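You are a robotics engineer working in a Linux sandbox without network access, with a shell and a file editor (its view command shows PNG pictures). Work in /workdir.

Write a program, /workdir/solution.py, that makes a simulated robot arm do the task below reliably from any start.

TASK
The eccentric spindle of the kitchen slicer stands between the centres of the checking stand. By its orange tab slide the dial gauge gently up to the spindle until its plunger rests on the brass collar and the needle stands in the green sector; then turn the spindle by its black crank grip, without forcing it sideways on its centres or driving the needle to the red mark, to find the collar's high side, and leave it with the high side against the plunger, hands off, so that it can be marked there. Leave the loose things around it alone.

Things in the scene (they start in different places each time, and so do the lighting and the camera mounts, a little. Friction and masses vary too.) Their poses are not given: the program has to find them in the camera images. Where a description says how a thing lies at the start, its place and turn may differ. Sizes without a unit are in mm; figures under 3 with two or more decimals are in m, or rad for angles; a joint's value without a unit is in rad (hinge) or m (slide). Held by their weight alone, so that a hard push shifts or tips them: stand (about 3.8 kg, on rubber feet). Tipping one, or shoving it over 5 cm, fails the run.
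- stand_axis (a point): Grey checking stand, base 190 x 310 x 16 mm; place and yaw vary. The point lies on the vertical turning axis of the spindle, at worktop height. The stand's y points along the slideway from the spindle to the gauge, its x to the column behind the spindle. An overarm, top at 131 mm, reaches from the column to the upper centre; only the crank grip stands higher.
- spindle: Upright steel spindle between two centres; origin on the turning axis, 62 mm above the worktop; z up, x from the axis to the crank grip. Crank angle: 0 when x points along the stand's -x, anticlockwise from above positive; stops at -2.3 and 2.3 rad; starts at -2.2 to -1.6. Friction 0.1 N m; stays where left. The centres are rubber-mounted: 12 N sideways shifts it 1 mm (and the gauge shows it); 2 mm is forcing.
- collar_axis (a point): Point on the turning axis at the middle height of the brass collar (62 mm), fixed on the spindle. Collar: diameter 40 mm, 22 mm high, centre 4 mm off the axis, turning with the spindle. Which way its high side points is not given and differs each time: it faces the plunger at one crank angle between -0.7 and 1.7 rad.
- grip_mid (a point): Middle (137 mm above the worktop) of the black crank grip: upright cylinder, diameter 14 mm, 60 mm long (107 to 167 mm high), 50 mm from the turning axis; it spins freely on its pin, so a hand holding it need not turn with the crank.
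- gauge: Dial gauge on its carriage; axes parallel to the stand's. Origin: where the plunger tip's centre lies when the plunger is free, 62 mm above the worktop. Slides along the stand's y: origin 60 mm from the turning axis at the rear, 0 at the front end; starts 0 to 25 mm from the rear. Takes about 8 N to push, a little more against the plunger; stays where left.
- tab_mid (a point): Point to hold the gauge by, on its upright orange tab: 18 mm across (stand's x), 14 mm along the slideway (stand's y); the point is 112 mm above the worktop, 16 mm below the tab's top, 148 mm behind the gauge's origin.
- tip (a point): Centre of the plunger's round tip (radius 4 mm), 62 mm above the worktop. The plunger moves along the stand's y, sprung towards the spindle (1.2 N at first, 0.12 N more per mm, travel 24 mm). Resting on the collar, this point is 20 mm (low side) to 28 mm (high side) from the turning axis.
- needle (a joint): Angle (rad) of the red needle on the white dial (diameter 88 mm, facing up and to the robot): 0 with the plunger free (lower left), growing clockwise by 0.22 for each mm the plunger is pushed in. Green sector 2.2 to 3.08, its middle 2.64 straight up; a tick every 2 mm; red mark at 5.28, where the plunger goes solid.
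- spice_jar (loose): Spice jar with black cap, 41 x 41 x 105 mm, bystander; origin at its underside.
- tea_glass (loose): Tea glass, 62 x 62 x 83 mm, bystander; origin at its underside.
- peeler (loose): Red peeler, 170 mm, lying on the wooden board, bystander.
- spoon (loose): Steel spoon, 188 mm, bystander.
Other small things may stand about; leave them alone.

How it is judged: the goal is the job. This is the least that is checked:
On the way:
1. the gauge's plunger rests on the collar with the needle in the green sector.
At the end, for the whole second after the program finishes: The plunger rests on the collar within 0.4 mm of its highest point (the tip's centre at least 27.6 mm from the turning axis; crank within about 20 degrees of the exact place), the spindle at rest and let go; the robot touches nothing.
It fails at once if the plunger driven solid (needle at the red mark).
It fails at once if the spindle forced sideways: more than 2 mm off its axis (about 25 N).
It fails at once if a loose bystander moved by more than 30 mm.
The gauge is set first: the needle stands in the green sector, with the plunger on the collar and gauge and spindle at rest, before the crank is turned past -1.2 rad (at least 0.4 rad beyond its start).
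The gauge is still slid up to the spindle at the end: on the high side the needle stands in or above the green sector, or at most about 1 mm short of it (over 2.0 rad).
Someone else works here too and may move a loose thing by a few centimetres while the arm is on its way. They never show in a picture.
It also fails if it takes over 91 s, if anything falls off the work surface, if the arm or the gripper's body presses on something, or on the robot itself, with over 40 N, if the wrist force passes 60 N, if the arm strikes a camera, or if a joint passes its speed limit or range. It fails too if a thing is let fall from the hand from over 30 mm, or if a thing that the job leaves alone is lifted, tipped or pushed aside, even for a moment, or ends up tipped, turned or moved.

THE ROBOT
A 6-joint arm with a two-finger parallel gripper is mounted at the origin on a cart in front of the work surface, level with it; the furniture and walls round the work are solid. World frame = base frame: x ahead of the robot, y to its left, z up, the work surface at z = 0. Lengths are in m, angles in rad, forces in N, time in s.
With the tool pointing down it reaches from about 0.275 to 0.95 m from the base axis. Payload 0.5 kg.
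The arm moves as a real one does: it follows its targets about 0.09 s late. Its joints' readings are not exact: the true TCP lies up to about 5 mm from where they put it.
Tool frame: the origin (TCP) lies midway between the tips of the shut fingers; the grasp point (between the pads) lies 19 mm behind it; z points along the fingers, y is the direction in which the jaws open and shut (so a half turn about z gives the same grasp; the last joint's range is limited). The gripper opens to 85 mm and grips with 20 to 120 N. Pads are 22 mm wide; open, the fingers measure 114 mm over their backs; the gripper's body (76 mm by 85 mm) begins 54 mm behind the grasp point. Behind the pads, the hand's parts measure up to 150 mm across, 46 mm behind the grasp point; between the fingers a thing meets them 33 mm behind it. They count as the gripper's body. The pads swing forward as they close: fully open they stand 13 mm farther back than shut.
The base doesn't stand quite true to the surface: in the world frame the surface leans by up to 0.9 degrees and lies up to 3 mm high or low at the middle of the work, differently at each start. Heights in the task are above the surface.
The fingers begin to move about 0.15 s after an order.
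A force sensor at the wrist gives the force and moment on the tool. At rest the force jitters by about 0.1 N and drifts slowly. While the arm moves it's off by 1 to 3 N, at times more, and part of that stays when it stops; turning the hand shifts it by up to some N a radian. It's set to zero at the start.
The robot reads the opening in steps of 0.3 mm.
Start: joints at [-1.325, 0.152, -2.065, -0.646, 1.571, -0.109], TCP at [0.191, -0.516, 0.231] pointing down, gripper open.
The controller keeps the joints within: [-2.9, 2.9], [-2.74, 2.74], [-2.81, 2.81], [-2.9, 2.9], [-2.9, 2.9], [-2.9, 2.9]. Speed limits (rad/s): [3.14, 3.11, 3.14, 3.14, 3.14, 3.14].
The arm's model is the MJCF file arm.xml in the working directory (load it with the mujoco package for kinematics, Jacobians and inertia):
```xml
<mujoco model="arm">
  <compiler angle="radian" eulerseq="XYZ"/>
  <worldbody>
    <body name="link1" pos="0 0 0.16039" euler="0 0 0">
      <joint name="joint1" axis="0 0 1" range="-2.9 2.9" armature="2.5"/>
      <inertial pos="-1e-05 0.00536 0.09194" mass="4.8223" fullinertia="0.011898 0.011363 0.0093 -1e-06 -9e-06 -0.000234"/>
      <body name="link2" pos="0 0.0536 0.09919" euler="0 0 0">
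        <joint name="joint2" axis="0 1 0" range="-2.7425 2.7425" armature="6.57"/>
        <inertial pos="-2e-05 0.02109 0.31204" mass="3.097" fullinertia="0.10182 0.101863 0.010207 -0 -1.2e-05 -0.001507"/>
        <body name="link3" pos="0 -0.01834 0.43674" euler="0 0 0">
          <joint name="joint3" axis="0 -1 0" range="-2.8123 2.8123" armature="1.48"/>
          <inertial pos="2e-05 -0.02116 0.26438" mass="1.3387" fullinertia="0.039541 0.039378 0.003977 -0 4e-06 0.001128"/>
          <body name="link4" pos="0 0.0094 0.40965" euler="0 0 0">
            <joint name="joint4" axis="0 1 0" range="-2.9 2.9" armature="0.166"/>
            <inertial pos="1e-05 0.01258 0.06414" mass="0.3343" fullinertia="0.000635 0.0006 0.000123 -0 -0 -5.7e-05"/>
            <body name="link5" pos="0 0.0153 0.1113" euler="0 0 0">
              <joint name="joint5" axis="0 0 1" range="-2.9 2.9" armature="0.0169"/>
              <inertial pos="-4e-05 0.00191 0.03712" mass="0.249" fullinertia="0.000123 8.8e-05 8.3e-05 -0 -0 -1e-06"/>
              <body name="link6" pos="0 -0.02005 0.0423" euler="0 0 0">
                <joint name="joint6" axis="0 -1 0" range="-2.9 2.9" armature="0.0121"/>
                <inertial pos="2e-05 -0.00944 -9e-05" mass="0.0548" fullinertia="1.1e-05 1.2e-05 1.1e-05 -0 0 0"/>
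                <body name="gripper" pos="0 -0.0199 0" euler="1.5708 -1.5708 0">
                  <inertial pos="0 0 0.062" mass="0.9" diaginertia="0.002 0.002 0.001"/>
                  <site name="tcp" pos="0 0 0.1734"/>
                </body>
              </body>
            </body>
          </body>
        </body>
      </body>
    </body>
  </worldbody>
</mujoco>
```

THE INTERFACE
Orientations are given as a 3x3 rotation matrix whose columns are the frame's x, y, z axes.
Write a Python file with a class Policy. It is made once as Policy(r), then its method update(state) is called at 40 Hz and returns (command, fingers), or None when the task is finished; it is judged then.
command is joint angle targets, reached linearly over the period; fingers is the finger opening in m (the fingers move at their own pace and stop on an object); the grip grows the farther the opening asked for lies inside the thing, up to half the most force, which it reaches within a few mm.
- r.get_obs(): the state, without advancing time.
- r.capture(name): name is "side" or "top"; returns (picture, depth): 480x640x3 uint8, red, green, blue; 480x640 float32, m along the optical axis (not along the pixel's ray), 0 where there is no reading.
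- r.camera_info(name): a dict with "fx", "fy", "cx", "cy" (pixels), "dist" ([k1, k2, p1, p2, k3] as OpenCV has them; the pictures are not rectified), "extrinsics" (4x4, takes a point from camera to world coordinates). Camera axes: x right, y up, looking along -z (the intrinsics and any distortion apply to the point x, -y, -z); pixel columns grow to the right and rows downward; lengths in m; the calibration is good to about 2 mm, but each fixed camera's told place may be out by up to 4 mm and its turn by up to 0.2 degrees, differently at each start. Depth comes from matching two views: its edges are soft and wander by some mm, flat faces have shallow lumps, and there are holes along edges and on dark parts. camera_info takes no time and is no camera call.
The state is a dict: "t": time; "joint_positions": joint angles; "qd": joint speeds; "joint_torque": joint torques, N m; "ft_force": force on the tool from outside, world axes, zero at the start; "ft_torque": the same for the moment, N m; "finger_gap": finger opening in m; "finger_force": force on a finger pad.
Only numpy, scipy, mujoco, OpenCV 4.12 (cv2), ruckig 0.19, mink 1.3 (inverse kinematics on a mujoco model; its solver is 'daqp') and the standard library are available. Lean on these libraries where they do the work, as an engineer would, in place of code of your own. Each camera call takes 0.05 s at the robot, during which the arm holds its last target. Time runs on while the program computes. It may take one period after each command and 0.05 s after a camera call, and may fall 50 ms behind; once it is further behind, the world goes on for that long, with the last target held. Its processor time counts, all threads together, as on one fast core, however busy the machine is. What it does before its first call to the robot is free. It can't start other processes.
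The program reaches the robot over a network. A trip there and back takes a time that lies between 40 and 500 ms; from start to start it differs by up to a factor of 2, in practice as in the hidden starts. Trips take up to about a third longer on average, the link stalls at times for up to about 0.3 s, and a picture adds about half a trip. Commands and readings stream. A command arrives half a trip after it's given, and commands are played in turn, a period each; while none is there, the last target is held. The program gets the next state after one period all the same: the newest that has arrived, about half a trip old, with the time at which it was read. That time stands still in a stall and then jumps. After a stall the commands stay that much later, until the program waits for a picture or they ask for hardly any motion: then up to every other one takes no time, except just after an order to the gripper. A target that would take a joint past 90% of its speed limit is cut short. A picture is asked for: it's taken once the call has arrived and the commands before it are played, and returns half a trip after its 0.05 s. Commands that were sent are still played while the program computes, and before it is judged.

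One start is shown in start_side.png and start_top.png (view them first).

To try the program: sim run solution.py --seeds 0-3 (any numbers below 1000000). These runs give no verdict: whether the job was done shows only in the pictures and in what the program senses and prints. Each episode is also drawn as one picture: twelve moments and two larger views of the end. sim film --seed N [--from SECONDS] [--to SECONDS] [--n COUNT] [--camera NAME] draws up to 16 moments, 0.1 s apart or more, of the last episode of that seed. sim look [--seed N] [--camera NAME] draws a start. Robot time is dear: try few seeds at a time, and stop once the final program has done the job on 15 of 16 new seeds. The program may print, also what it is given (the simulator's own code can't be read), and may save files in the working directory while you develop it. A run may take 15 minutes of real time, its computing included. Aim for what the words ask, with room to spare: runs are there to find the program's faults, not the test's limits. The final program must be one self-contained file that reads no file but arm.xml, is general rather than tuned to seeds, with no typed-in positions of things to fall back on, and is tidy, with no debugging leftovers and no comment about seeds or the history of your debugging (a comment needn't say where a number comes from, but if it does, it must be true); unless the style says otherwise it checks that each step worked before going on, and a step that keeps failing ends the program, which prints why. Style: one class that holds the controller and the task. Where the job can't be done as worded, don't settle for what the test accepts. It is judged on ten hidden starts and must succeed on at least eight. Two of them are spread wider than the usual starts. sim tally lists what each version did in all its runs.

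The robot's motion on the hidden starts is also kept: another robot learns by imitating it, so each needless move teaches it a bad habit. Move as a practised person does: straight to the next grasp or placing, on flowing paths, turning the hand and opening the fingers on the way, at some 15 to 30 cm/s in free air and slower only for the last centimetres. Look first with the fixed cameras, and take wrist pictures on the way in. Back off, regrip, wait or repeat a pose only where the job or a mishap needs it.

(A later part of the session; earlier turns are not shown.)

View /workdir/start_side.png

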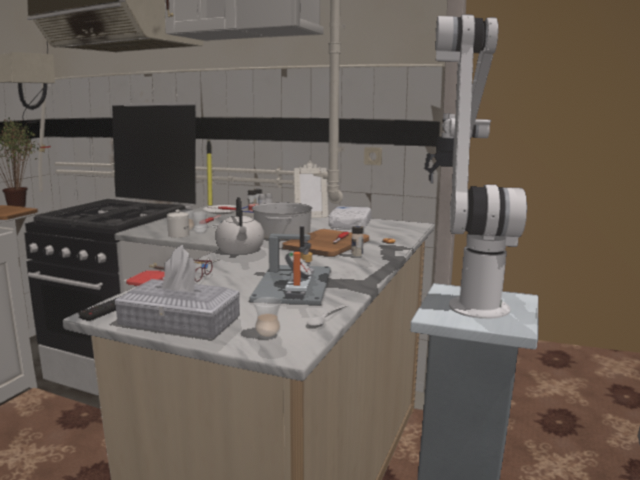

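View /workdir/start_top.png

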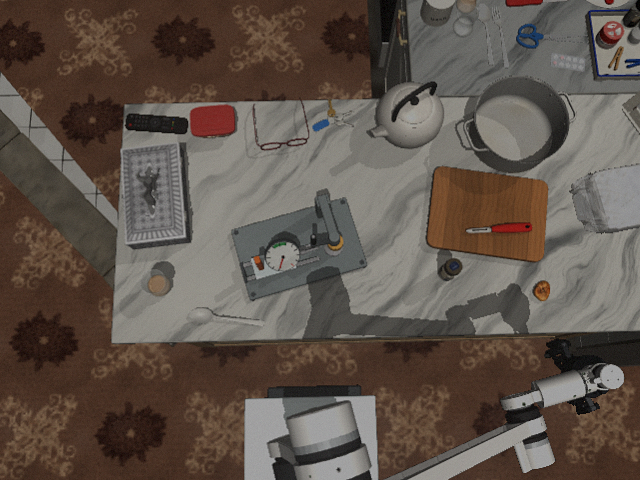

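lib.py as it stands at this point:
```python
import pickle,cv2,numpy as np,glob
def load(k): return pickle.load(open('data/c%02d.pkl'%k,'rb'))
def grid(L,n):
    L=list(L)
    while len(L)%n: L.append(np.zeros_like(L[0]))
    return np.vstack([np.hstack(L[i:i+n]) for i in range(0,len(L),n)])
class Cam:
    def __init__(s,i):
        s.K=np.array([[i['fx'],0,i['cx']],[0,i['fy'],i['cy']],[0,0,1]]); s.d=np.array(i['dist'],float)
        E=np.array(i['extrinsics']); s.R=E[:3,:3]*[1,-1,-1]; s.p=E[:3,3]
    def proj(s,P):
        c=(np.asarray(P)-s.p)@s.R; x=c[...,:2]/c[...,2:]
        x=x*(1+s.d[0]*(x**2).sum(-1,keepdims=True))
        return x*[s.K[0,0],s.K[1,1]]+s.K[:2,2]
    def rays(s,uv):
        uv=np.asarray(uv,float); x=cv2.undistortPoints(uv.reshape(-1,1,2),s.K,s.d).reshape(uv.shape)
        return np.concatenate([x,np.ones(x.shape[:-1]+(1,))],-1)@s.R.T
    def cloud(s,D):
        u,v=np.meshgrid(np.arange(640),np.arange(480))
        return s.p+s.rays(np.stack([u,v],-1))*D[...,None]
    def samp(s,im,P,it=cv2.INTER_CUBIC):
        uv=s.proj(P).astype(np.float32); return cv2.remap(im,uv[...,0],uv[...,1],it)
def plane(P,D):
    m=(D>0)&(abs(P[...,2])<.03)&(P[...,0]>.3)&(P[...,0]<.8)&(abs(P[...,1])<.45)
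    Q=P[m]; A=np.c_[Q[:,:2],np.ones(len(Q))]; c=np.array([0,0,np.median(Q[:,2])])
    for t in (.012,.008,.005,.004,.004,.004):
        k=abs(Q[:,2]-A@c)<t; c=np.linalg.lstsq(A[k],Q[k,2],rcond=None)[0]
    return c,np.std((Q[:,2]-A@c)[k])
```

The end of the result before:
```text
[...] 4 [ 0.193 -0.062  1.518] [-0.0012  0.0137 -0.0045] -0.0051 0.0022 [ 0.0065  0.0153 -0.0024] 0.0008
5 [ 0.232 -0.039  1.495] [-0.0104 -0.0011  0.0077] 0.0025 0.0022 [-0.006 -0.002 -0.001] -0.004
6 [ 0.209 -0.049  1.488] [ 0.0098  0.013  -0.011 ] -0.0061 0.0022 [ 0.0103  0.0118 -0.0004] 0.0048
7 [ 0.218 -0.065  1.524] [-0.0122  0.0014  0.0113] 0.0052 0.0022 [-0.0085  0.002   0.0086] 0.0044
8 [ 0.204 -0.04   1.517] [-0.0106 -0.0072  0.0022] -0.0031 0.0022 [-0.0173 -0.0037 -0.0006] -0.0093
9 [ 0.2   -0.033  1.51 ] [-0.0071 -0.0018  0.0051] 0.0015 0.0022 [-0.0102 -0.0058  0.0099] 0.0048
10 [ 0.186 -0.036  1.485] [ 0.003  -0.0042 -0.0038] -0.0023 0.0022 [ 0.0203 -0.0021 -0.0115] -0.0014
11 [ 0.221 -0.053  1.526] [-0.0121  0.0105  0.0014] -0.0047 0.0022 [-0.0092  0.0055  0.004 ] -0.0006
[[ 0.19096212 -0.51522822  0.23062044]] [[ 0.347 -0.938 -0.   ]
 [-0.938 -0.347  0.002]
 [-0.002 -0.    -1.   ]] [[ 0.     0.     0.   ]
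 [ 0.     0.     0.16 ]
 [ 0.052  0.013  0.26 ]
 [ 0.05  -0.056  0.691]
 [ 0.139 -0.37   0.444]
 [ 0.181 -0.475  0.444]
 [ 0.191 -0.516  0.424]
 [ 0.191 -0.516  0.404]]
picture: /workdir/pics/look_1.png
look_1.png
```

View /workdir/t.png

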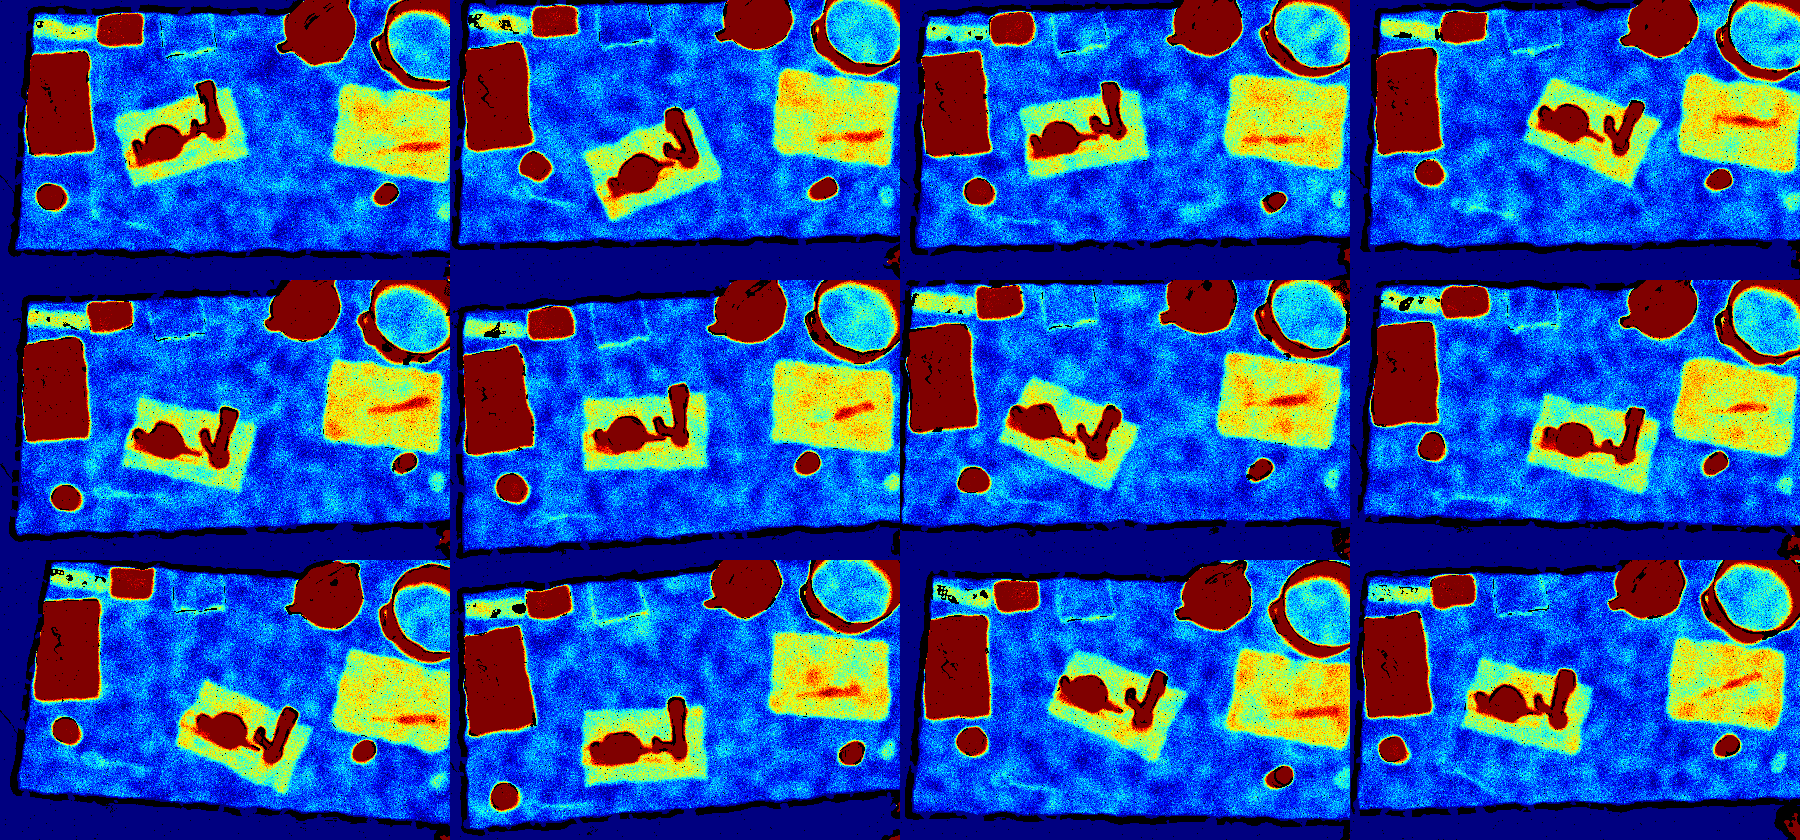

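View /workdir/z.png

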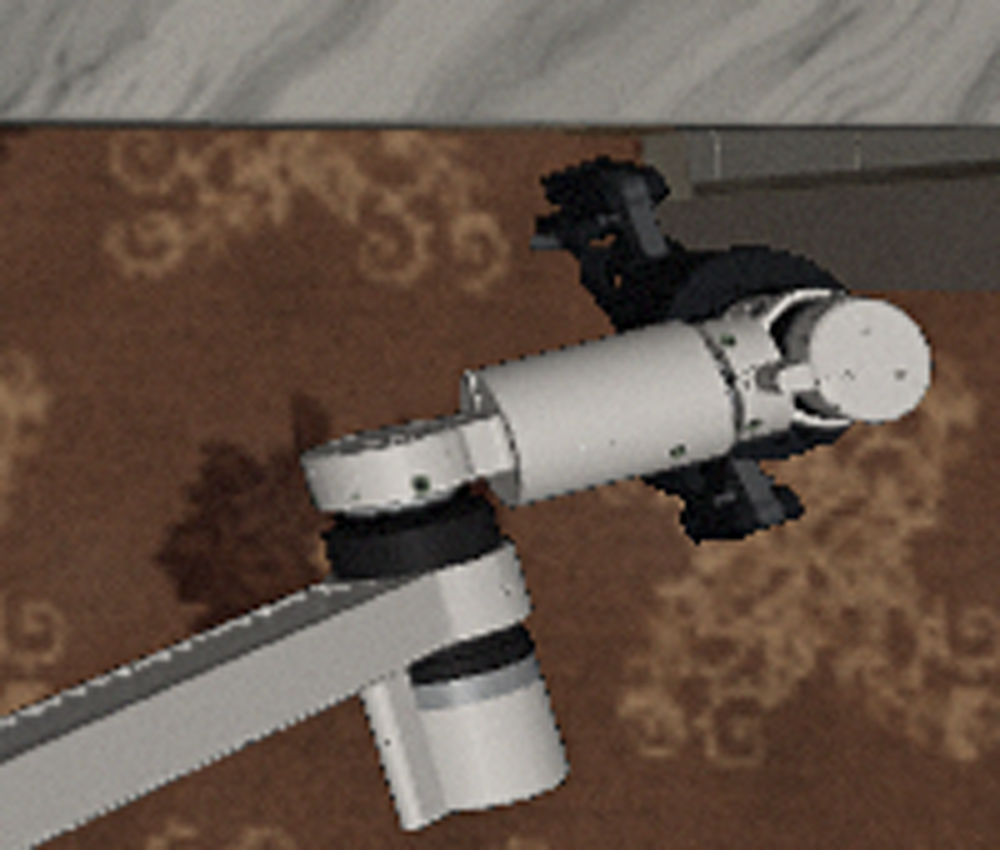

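```bash
cd /workdir; cat > g.py <<'E'
from lib import *
from scipy.optimize import minimize
from scipy.ndimage import map_coordinates as mc
def frame(pl,x,y,yaw):
    n=np.array([-pl[0],-pl[1],1]);n/=np.linalg.norm(n)
    ex=np.array([np.cos(yaw),np.sin(yaw),0]);ex-=n*(ex@n);ex/=np.linalg.norm(ex)
    return np.c_[ex,np.cross(n,ex),n],np.array([x,y,pl@[x,y,1]])
def rect(c,im,F,h,xr=(-.11,.11),yr=(-.17,.17),st=.001):
    X,Y=np.meshgrid(np.arange(xr[1],xr[0]-1e-9,-st),np.arange(yr[1],yr[0]-1e-9,-st),indexing='ij')
    return c.samp(im,np.stack([X,Y,h+0*X],-1)@F[0].T+F[1])
if __name__=='__main__':
  L=[];out=[]
  for k in range(12):
    d=load(k); c=Cam(d['top_info']); im,D=d['top']; P=c.cloud(D); pl,sd=plane(P,D)
    H=P[...,2]-P[...,:2]@pl[:2]-pl[2]
    H[D==0]=.05
    m=(cv2.medianBlur(H.astype('f4'),5)>.009).astype('u1')
    n,lab=cv2.connectedComponents(m)
    f=im.astype(int); g=(f[...,1]-np.maximum(f[...,0],f[...,2])>25)&(H>.05)&(P[...,0]<.75)&(P[...,0]>.3)&(abs(P[...,1])<.35)
    l=np.bincount(lab[g]).argmax(); Q=P[(lab==l)&(H<.025)][:,:2]
    (x,y),(w,h),a=cv2.minAreaRect(Q.astype('f4')); a=np.radians(a)+(np.pi/2 if w>h else 0); a=(a+np.pi/2)%np.pi-np.pi/2
    gr=cv2.GaussianBlur(im.astype('f4').mean(2),(0,0),.7)
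    def sc(p):
        F=frame(pl,*p[:2]/1000,p[2]/150); s=0
        t=np.linspace(-.9,.9,40)
        for nx,ny in((1,0),(-1,0),(0,1),(0,-1)):
            b=np.c_[nx*.095+abs(ny)*t*.095,ny*.155+abs(nx)*t*.155,0*t+.016]
            v=[mc(gr,c.proj((b+np.array([nx,ny,0])*o)@F[0].T+F[1]).T[::-1],order=1) for o in(-.002,.002)]
            s+=np.abs(v[0]-v[1]).mean()
        return -s
    p=np.array([x*1000,y*1000,a*150]); p=minimize(sc,p,method='Nelder-Mead',options=dict(initial_simplex=p+np.r_[np.zeros((1,3)),np.eye(3)*2])).x
    F=frame(pl,*p[:2]/1000,p[2]/150)
    R=rect(c,im,F,.016); L.append(R)
    # screws
    G=cv2.GaussianBlur(R.astype('f4').mean(2),(0,0),2.5); S=[]
    for sx in(-1,1):
        for sy in(-1,1):
            i,j=110-sx*83,170-sy*143; w=G[i-6:i+7,j-6:j+7]; a,b=np.unravel_index(w.argmin(),w.shape); S.append((110-(i-6+a),170-(j-6+b)))
    print(k,(p/[1000,1000,150]).round(3),np.array(S).tolist())
    out.append((pl,p/[1000,1000,150]))
  pickle.dump(out,open('data/fit0.pk','wb'))
  cv2.imwrite('t.png',cv2.resize(grid(L,4),None,fx=1.4,fy=1.4)[...,::-1])
E
python g.py
```

View /workdir/t.png

```text
0 [0.606 0.08  0.288] [[-89, -145], [-89, 144], [77, -143], [77, 144]]
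1 [0.5   0.008 0.361] [[-77, -149], [-88, 149], [77, -147], [77, 145]]
2 [0.612 0.061 0.113] [[-77, -149], [-77, 149], [77, -142], [89, 149]]
3 [ 0.605 -0.098 -0.431] [[-80, -149], [-77, 149], [80, -138], [89, 137]]
4 [ 0.529  0.036 -0.28 ] [[-83, -149], [-81, 149], [77, -140], [77, 147]]
5 [ 0.575  0.013 -0.057] [[-89, -143], [-89, 149], [77, -140], [77, 145]]
6 [ 0.526  0.069 -0.47 ] [[-81, -146], [-81, 141], [86, -147], [85, 142]]
7 [ 0.513 -0.106 -0.234] [[-89, -143], [-89, 143], [77, -143], [77, 143]]
8 [ 0.485 -0.083 -0.367] [[-85, -143], [-86, 143], [80, -143], [81, 143]]
9 [ 0.481  0.024 -0.046] [[-77, -149], [-82, 149], [77, -148], [77, 146]]
10 [ 0.591 -0.026 -0.442] [[-77, -149], [-77, 140], [77, -141], [77, 149]]
11 [ 0.576  0.047 -0.296] [[-87, -137], [-77, 149], [77, -139], [77, 137]]
```

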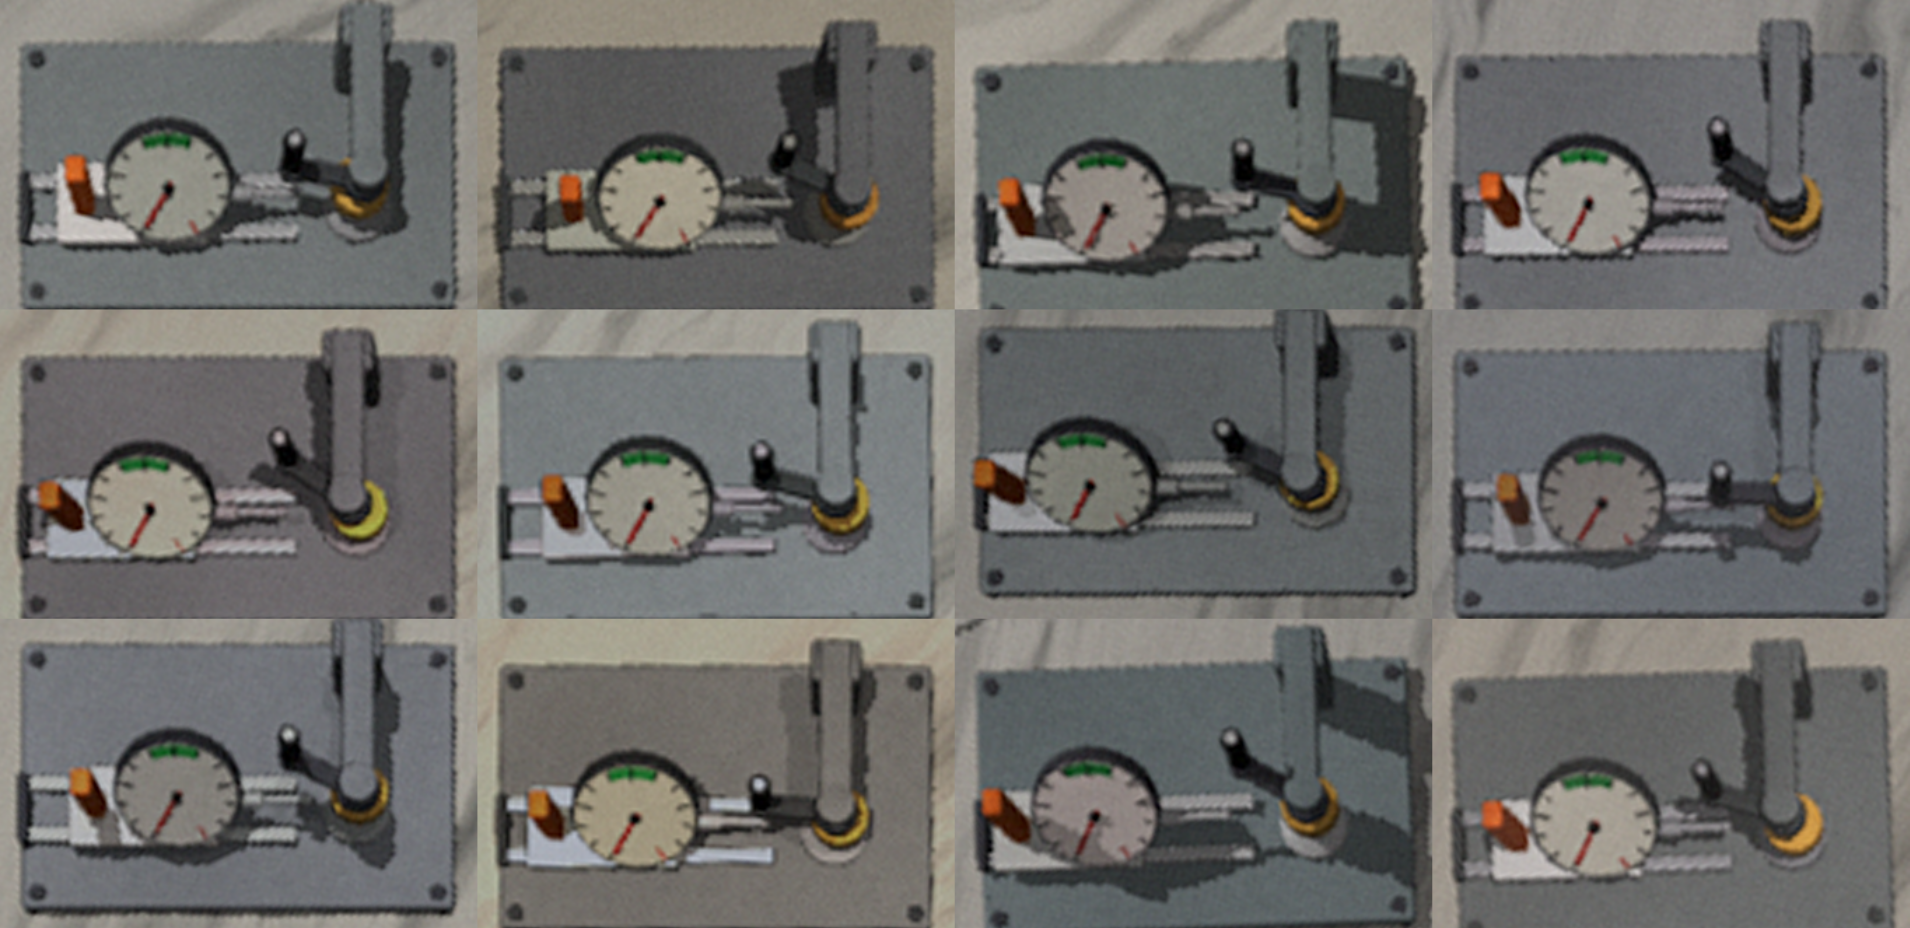

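```bash
cd /workdir; cat > g2.py <<'E'
from g import *
fit=pickle.load(open('data/fit0.pk','rb')); out=[]
L=[];A={h:[] for h in(.016,.062,.131)}
for k in range(12):
    d=load(k); c=Cam(d['top_info']); im,D=d['top']; pl,p=fit[k]
    for it in range(2):
        F=frame(pl,*p); R=rect(c,im,F,.017,(-.13,.13),(-.19,.19)).astype('f4').mean(2)
        G=np.log(cv2.GaussianBlur(R,(0,0),2)+5)
        ring=np.stack([np.roll(G,(round(9*np.cos(a)),round(9*np.sin(a))),(0,1)) for a in np.arange(12)*np.pi/6])
        resp=np.sort(ring,0)[:4].mean(0)-G
        S=[];M=[];q=[]
        for sx in(-1,1):
            for sy in(-1,1):
                i,j=130-sx*83,190-sy*143; w=resp[i-20:i+21,j-14:j+15]; a,b=np.unravel_index(w.argmax(),w.shape); a+=i-20;b+=j-14
                W=np.clip(resp[a-5:a+6,b-5:b+6]-.4*resp[a,b],0,None); u=np.arange(-5,6)
                S.append((130-a-W.sum(1)@u/W.sum(),190-b-W.sum(0)@u/W.sum())); M.append((sx*83,sy*143)); q.append(resp[a,b])
        S=np.array(S);M=np.array(M); t=S.mean(0); z=(S-t)@[1,1j]; m=M@[1,1j]; r=(z*m.conj()).sum()/(abs(m)**2).sum()
        o=F[1]+F[0][:,:2]@t/1000; p=np.array([o[0],o[1],p[2]+np.angle(r)])
    print(k,p.round(4),S.round(1).tolist(),np.round(q,2)); out.append((pl,p))
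    for h in A: A[h].append(rect(c,im,frame(pl,*p),h,st=.0005))
pickle.dump(out,open('data/fit1.pk','wb'))
O=[]
for h in A:
    a=np.mean(A[h],0).astype('u1')*1; a=cv2.convertScaleAbs(a,alpha=1.4)
    for x in range(-100,101,10): cv2.line(a,(0,220-2*x),(8 if x%50 else 20,220-2*x),(255,255,0))
    for y in range(-160,161,10): cv2.line(a,(340-2*y,0),(340-2*y,8 if y%50 else 20),(255,255,0))
    O.append(a)
cv2.imwrite('t.png',cv2.resize(grid(O,2),None,fx=1.4,fy=1.4)[...,::-1])
E
python g2.py
```

View /workdir/t.png

```text
0 [0.5918 0.0757 0.2914] [[-82.7, -143.8], [-82.6, 143.8], [82.7, -143.5], [82.5, 143.4]] [0.51 0.54 0.47 0.62]
1 [0.4906 0.0064 0.3111] [[-83.0, -150.2], [-64.6, 146.9], [81.0, -141.1], [66.6, 144.5]] [0.34 0.32 0.49 0.39]
2 [0.6069 0.0612 0.0148] [[-98.7, -149.3], [-87.3, 145.9], [67.2, -136.0], [95.7, 150.6]] [0.48 0.57 0.32 0.02]
3 [ 0.5842 -0.0886 -0.4257] [[-83.6, -149.6], [-99.4, 135.0], [81.2, -140.2], [64.9, 143.9]] [0.57 0.53 0.57 0.63]
4 [ 0.5216  0.0412 -0.3329] [[-83.5, -149.4], [-64.2, 146.3], [81.7, -141.2], [65.9, 144.3]] [0.49 0.59 0.52 0.63]
5 [ 0.5577  0.0136 -0.0486] [[-82.4, -142.4], [-82.6, 142.4], [82.4, -142.5], [82.6, 142.5]] [0.63 0.65 0.67 0.64]
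6 [ 0.5274  0.0661 -0.4668] [[-83.2, -143.6], [-83.2, 143.8], [83.3, -144.1], [83.1, 144.0]] [0.48 0.64 0.57 0.66]
7 [ 0.5001 -0.1029 -0.2307] [[-82.6, -142.3], [-82.6, 142.6], [82.9, -143.2], [82.4, 142.9]] [0.38 0.43 0.52 0.49]
8 [ 0.4796 -0.0813 -0.3833] [[-90.7, -146.9], [-81.6, 142.6], [88.2, -140.8], [84.0, 145.1]] [0.52 0.5  0.59 0.66]
9 [ 0.4642  0.0246 -0.048 ] [[-82.6, -142.9], [-82.7, 142.8], [82.5, -142.7], [82.7, 142.8]] [0.59 0.52 0.6  0.65]
10 [ 0.5754 -0.0207 -0.4061] [[-82.2, -141.9], [-82.9, 142.5], [82.6, -143.4], [82.5, 142.7]] [0.45 0.51 0.4  0.52]
11 [ 0.5771  0.045  -0.4112] [[-85.4, -153.6], [-87.4, 143.4], [79.6, -133.5], [106.4, 141.7]] [0.35 0.32 0.33 0.  ]
```

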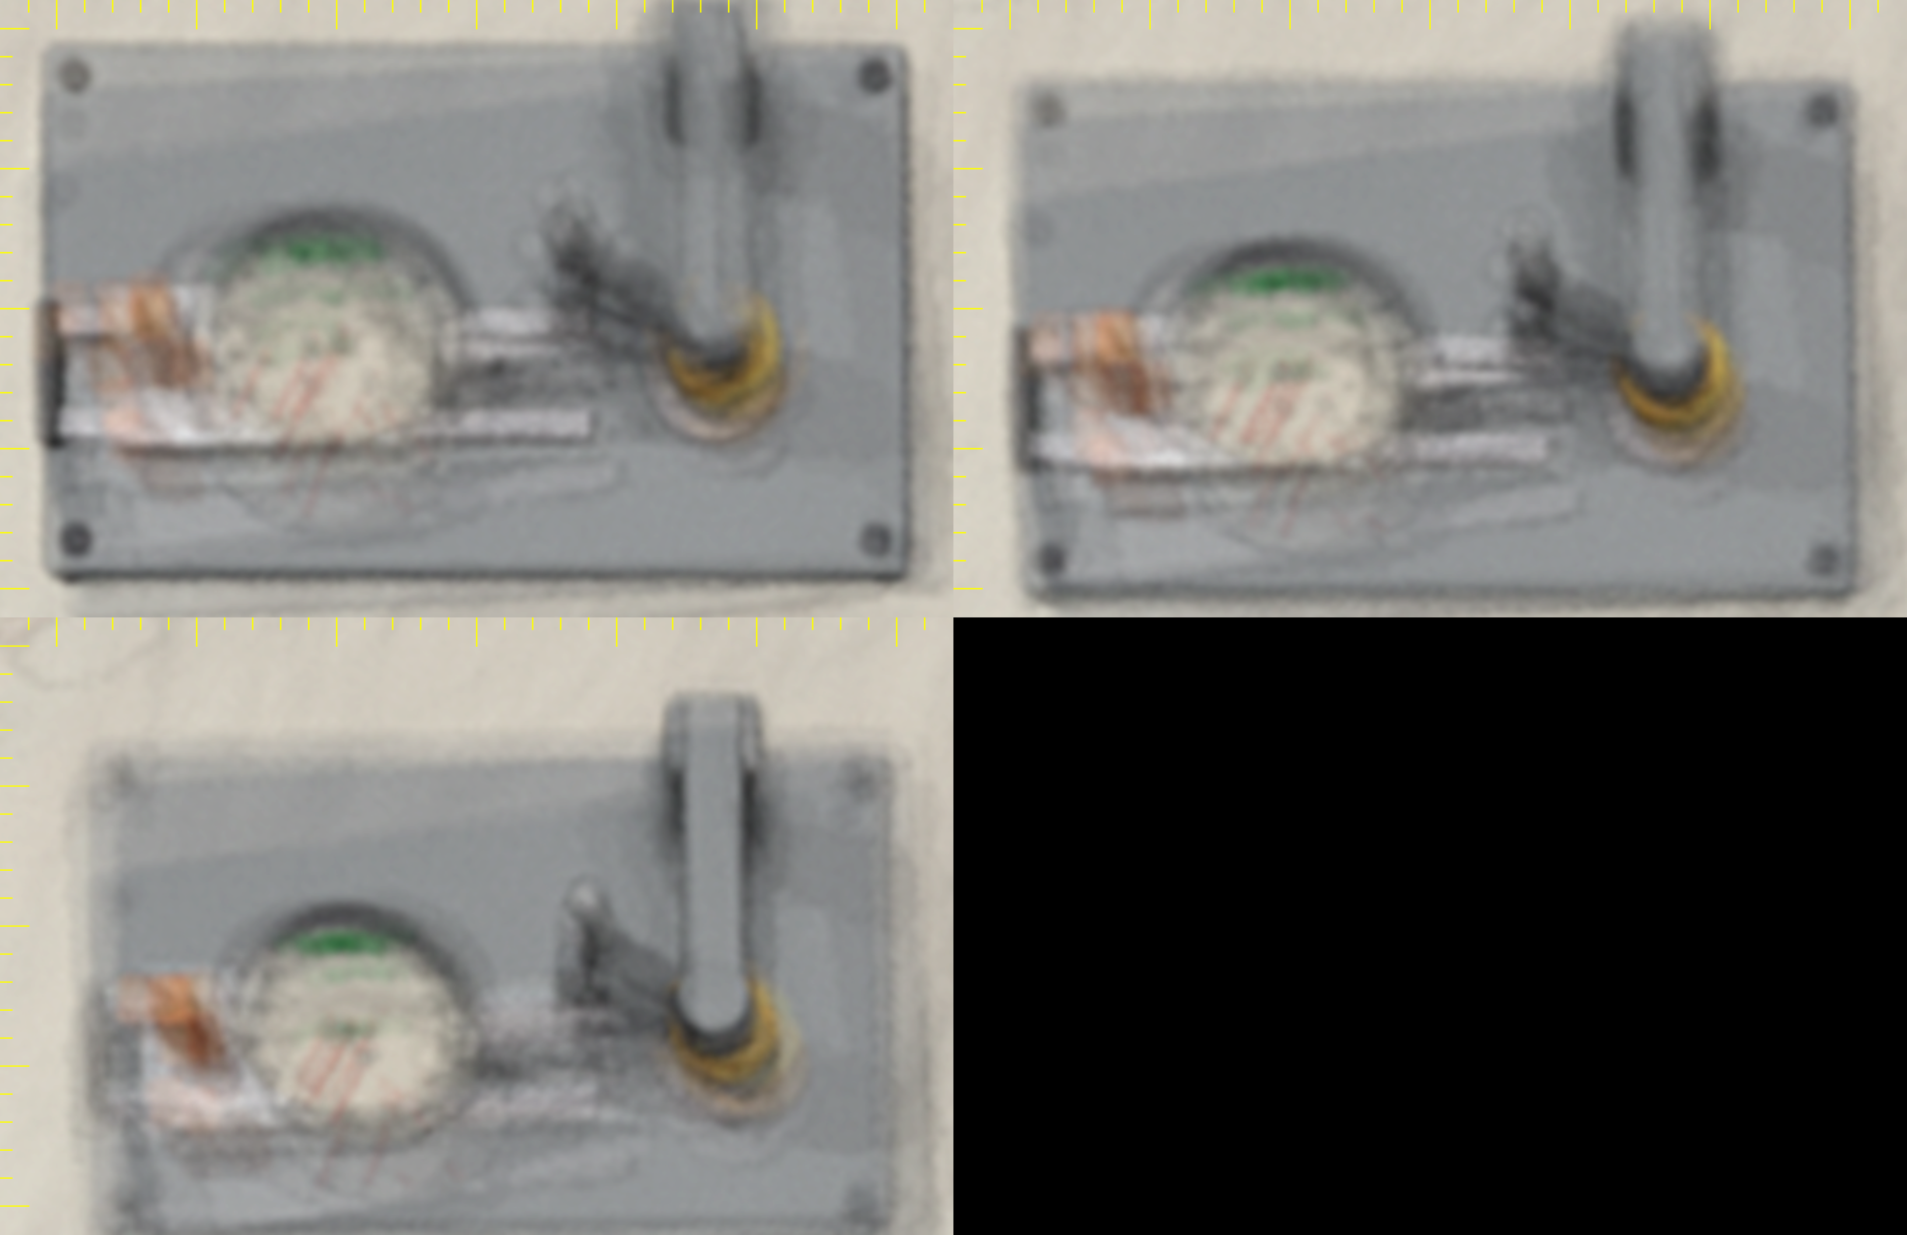

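```bash
cd /workdir; cat > g3.py <<'E'
from g import *
fit=pickle.load(open('data/fit0.pk','rb')); out=[]; rows=[]
L=[]
def blob(R,r,s):
    G=np.log(cv2.GaussianBlur(R,(0,0),s)+5)
    ring=np.stack([np.roll(G,(round(r*np.cos(a)),round(r*np.sin(a))),(0,1)) for a in np.arange(12)*np.pi/6])
    return np.sort(ring,0)[:4].mean(0)-G
def tri(c1,u1,c2,u2):
    r1=c1.rays(np.array([u1]))[0]; r2=c2.rays(np.array([u2]))[0]
    t=np.linalg.lstsq(np.c_[r1,-r2],c2.p-c1.p,rcond=None)[0]; return c1.p+r1*t[0]
for k in range(12):
    d=load(k); c=Cam(d['top_info']); im,D=d['top']; pl,p=fit[k]
    F=frame(pl,*p); resp=blob(rect(c,im,F,.017,(-.13,.13),(-.19,.19)).astype('f4').mean(2),9,2)
    m=np.array([83+143j,83-143j,-83+143j,-83-143j])
    def sc(q):
        z=m*np.exp(1j*q[2][...,None]/150)+(q[0]+1j*q[1])[...,None]
        return mc(resp,[130-z.real,190-z.imag],order=1).sum(-1)
    g=np.array(np.meshgrid(np.arange(-24,25,2.),np.arange(-14,15,2.),np.arange(-14,15,2.))).reshape(3,-1)
    q=g[:,sc(g).argmax()]
    g=q[:,None]+np.array(np.meshgrid(*[np.arange(-2,2.1,.2)]*3)).reshape(3,-1); s=sc(g); q=g[:,s.argmax()]
    o=F[1]+F[0][:,:2]@q[:2]/1000; yaw=p[2]+q[2]/150; F=frame(pl,o[0],o[1],yaw); o=F[1]+F[0]@[-.025,-.085,0]
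    F=(F[0],o); out.append(F)
    P=(c.cloud(D)-F[1])@F[0]
    # hub
    resp=blob(rect(c,im,F,.085,(-.03,.03),(.08,.16)).astype('f4').mean(2),9,1.5); resp[:10]=0;resp[-10:]=0;resp[:,:10]=0;resp[:,-10:]=0
    a,b=np.unravel_index(resp.argmax(),resp.shape); W=np.clip(resp[a-5:a+6,b-5:b+6]-.5*resp[a,b],0,None); u=np.arange(-5,6)
    hub=np.array([30-a-W.sum(1)@u/W.sum(),160-b-W.sum(0)@u/W.sum(),85])/1000
    mm=(np.hypot(P[...,0]-hub[0],(P[...,1]-hub[1])*.8)<.022)&(D>0)&(P[...,2]>.04)
    Q=P[mm]; co=np.linalg.lstsq(np.c_[Q[:,:2]-[0,hub[1]],np.ones(len(Q))],Q[:,2],rcond=None)[0]
    # tab top
    R=rect(c,im,F,.128,(-.03,.03),(.16,.24)).astype('f4'); og=cv2.blur(R[...,0]-R[...,2],(14,18)); a,b=np.unravel_index(og.argmax(),og.shape)
    tab=(30-a,240-b)
    resp=blob(255-rect(c,im,F,.167,(-.03,.07),(.0,.08)).astype('f4').mean(2),6,1.5); resp[:10]=0;resp[-10:]=0;resp[:,:10]=0;resp[:,-10:]=0
    a,b=np.unravel_index(resp.argmax(),resp.shape); gp=(70-a,80-b)
    cs=(c.p-F[1])@F[0]; ray=(hub-cs)/(hub-cs)[2]
    print(k,o.round(3),round(yaw,3),s.max().round(2),'hub',(hub*1000).round(1),ray.round(2),'dial',co.round(3),'tab',tab,round(tab[1]-hub[1]*1000,1),'grip',gp,np.hypot(*gp).round(1))
    rows.append((hub,ray,tab))
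pickle.dump((out,rows),open('data/fit2.pk','wb'))
h=np.array([r[0] for r in rows])*1000; r=np.array([r[1] for r in rows]); t=np.array([r[2] for r in rows])
print(np.polyfit(r[:,0],h[:,0],1),np.polyfit(r[:,1],t[:,1]-h[:,1],1))
E
python g3.py
```

```text
0 [ 0.592 -0.013 -0.   ] 0.29 2.08 hub [ -3.5 132.8  85. ] [-0.26 -0.03  1.  ] dial [1.01 0.14 0.08] tab (np.int64(-2), np.int64(192)) 59.2 grip (np.int64(8), np.int64(49)) 49.6
1 [ 0.491 -0.087 -0.002] 0.364 1.46 hub [ -3.  126.7  85. ] [-0.17  0.01  1.  ] dial [ 0.833 -0.021  0.08 ] tab (np.int64(-2), np.int64(186)) 59.3 grip (np.int64(22), np.int64(44)) 49.2
2 [ 0.573 -0.031  0.002] 0.137 1.55 hub [ -5.1 143.4  85. ] [-0.25 -0.07  1.  ] dial [ 1.145 -0.104  0.085] tab (np.int64(-3), np.int64(203)) 59.6 grip (np.int64(12), np.int64(49)) 50.4
3 [ 0.526 -0.156  0.004] -0.425 2.23 hub [ -3.2 136.   85. ] [-0.23 -0.12  1.  ] dial [ 1.076 -0.106  0.08 ] tab (np.int64(-1), np.int64(195)) 59.0 grip (np.int64(27), np.int64(43)) 50.8
4 [ 0.465 -0.033 -0.006] -0.277 2.11 hub [ -2.8 137.2  85. ] [-0.18 -0.15  1.  ] dial [0.933 0.109 0.078] tab (np.int64(-1), np.int64(196)) 58.8 grip (np.int64(29), np.int64(42)) 51.0
5 [ 0.529 -0.07   0.002] -0.05 2.53 hub [ -3.1 128.   85. ] [-0.22 -0.08  1.  ] dial [1.109 0.055 0.08 ] tab (np.int64(-2), np.int64(187)) 59.0 grip (np.int64(14), np.int64(49)) 51.0
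6 [ 0.467  0.002 -0.006] -0.467 2.26 hub [ -3.6 147.2  85. ] [-0.14 -0.2   1.  ] dial [1.011 0.13  0.079] tab (np.int64(-1), np.int64(207)) 59.8 grip (np.int64(22), np.int64(45)) 50.1
7 [ 0.456 -0.18   0.005] -0.23 1.8 hub [ -3.3 131.2  85. ] [-0.19 -0.05  1.  ] dial [0.9   0.059 0.08 ] tab (np.int64(-1), np.int64(191)) 59.8 grip (np.int64(2), np.int64(50)) 50.0
8 [ 0.429 -0.152 -0.001] -0.367 2.25 hub [ -3.3 123.6  85. ] [-0.18 -0.08  1.  ] dial [ 0.799 -0.07   0.082] tab (np.int64(-1), np.int64(183)) 59.4 grip (np.int64(23), np.int64(45)) 50.5
9 [ 0.435 -0.059  0.002] -0.046 2.34 hub [ -2.7 136.8  85. ] [-0.17 -0.09  1.  ] dial [ 1.183 -0.007  0.078] tab (np.int64(-1), np.int64(196)) 59.2 grip (np.int64(6), np.int64(50)) 50.4
10 [ 0.519 -0.089 -0.002] -0.406 1.8 hub [ -3.2 145.9  85. ] [-0.23 -0.17  1.  ] dial [ 1.093 -0.013  0.083] tab (np.int64(-1), np.int64(206)) 60.1 grip (np.int64(26), np.int64(44)) 51.1
11 [ 0.508 -0.022 -0.005] -0.265 1.33 hub [ -3.5 130.1  85. ] [-0.2  -0.16  1.  ] dial [ 0.871 -0.027  0.084] tab (np.int64(-2), np.int64(189)) 58.9 grip (np.int64(16), np.int64(47)) 49.6
[ 7.80349279 -1.77797104] [-0.60148087 59.28855207]
```

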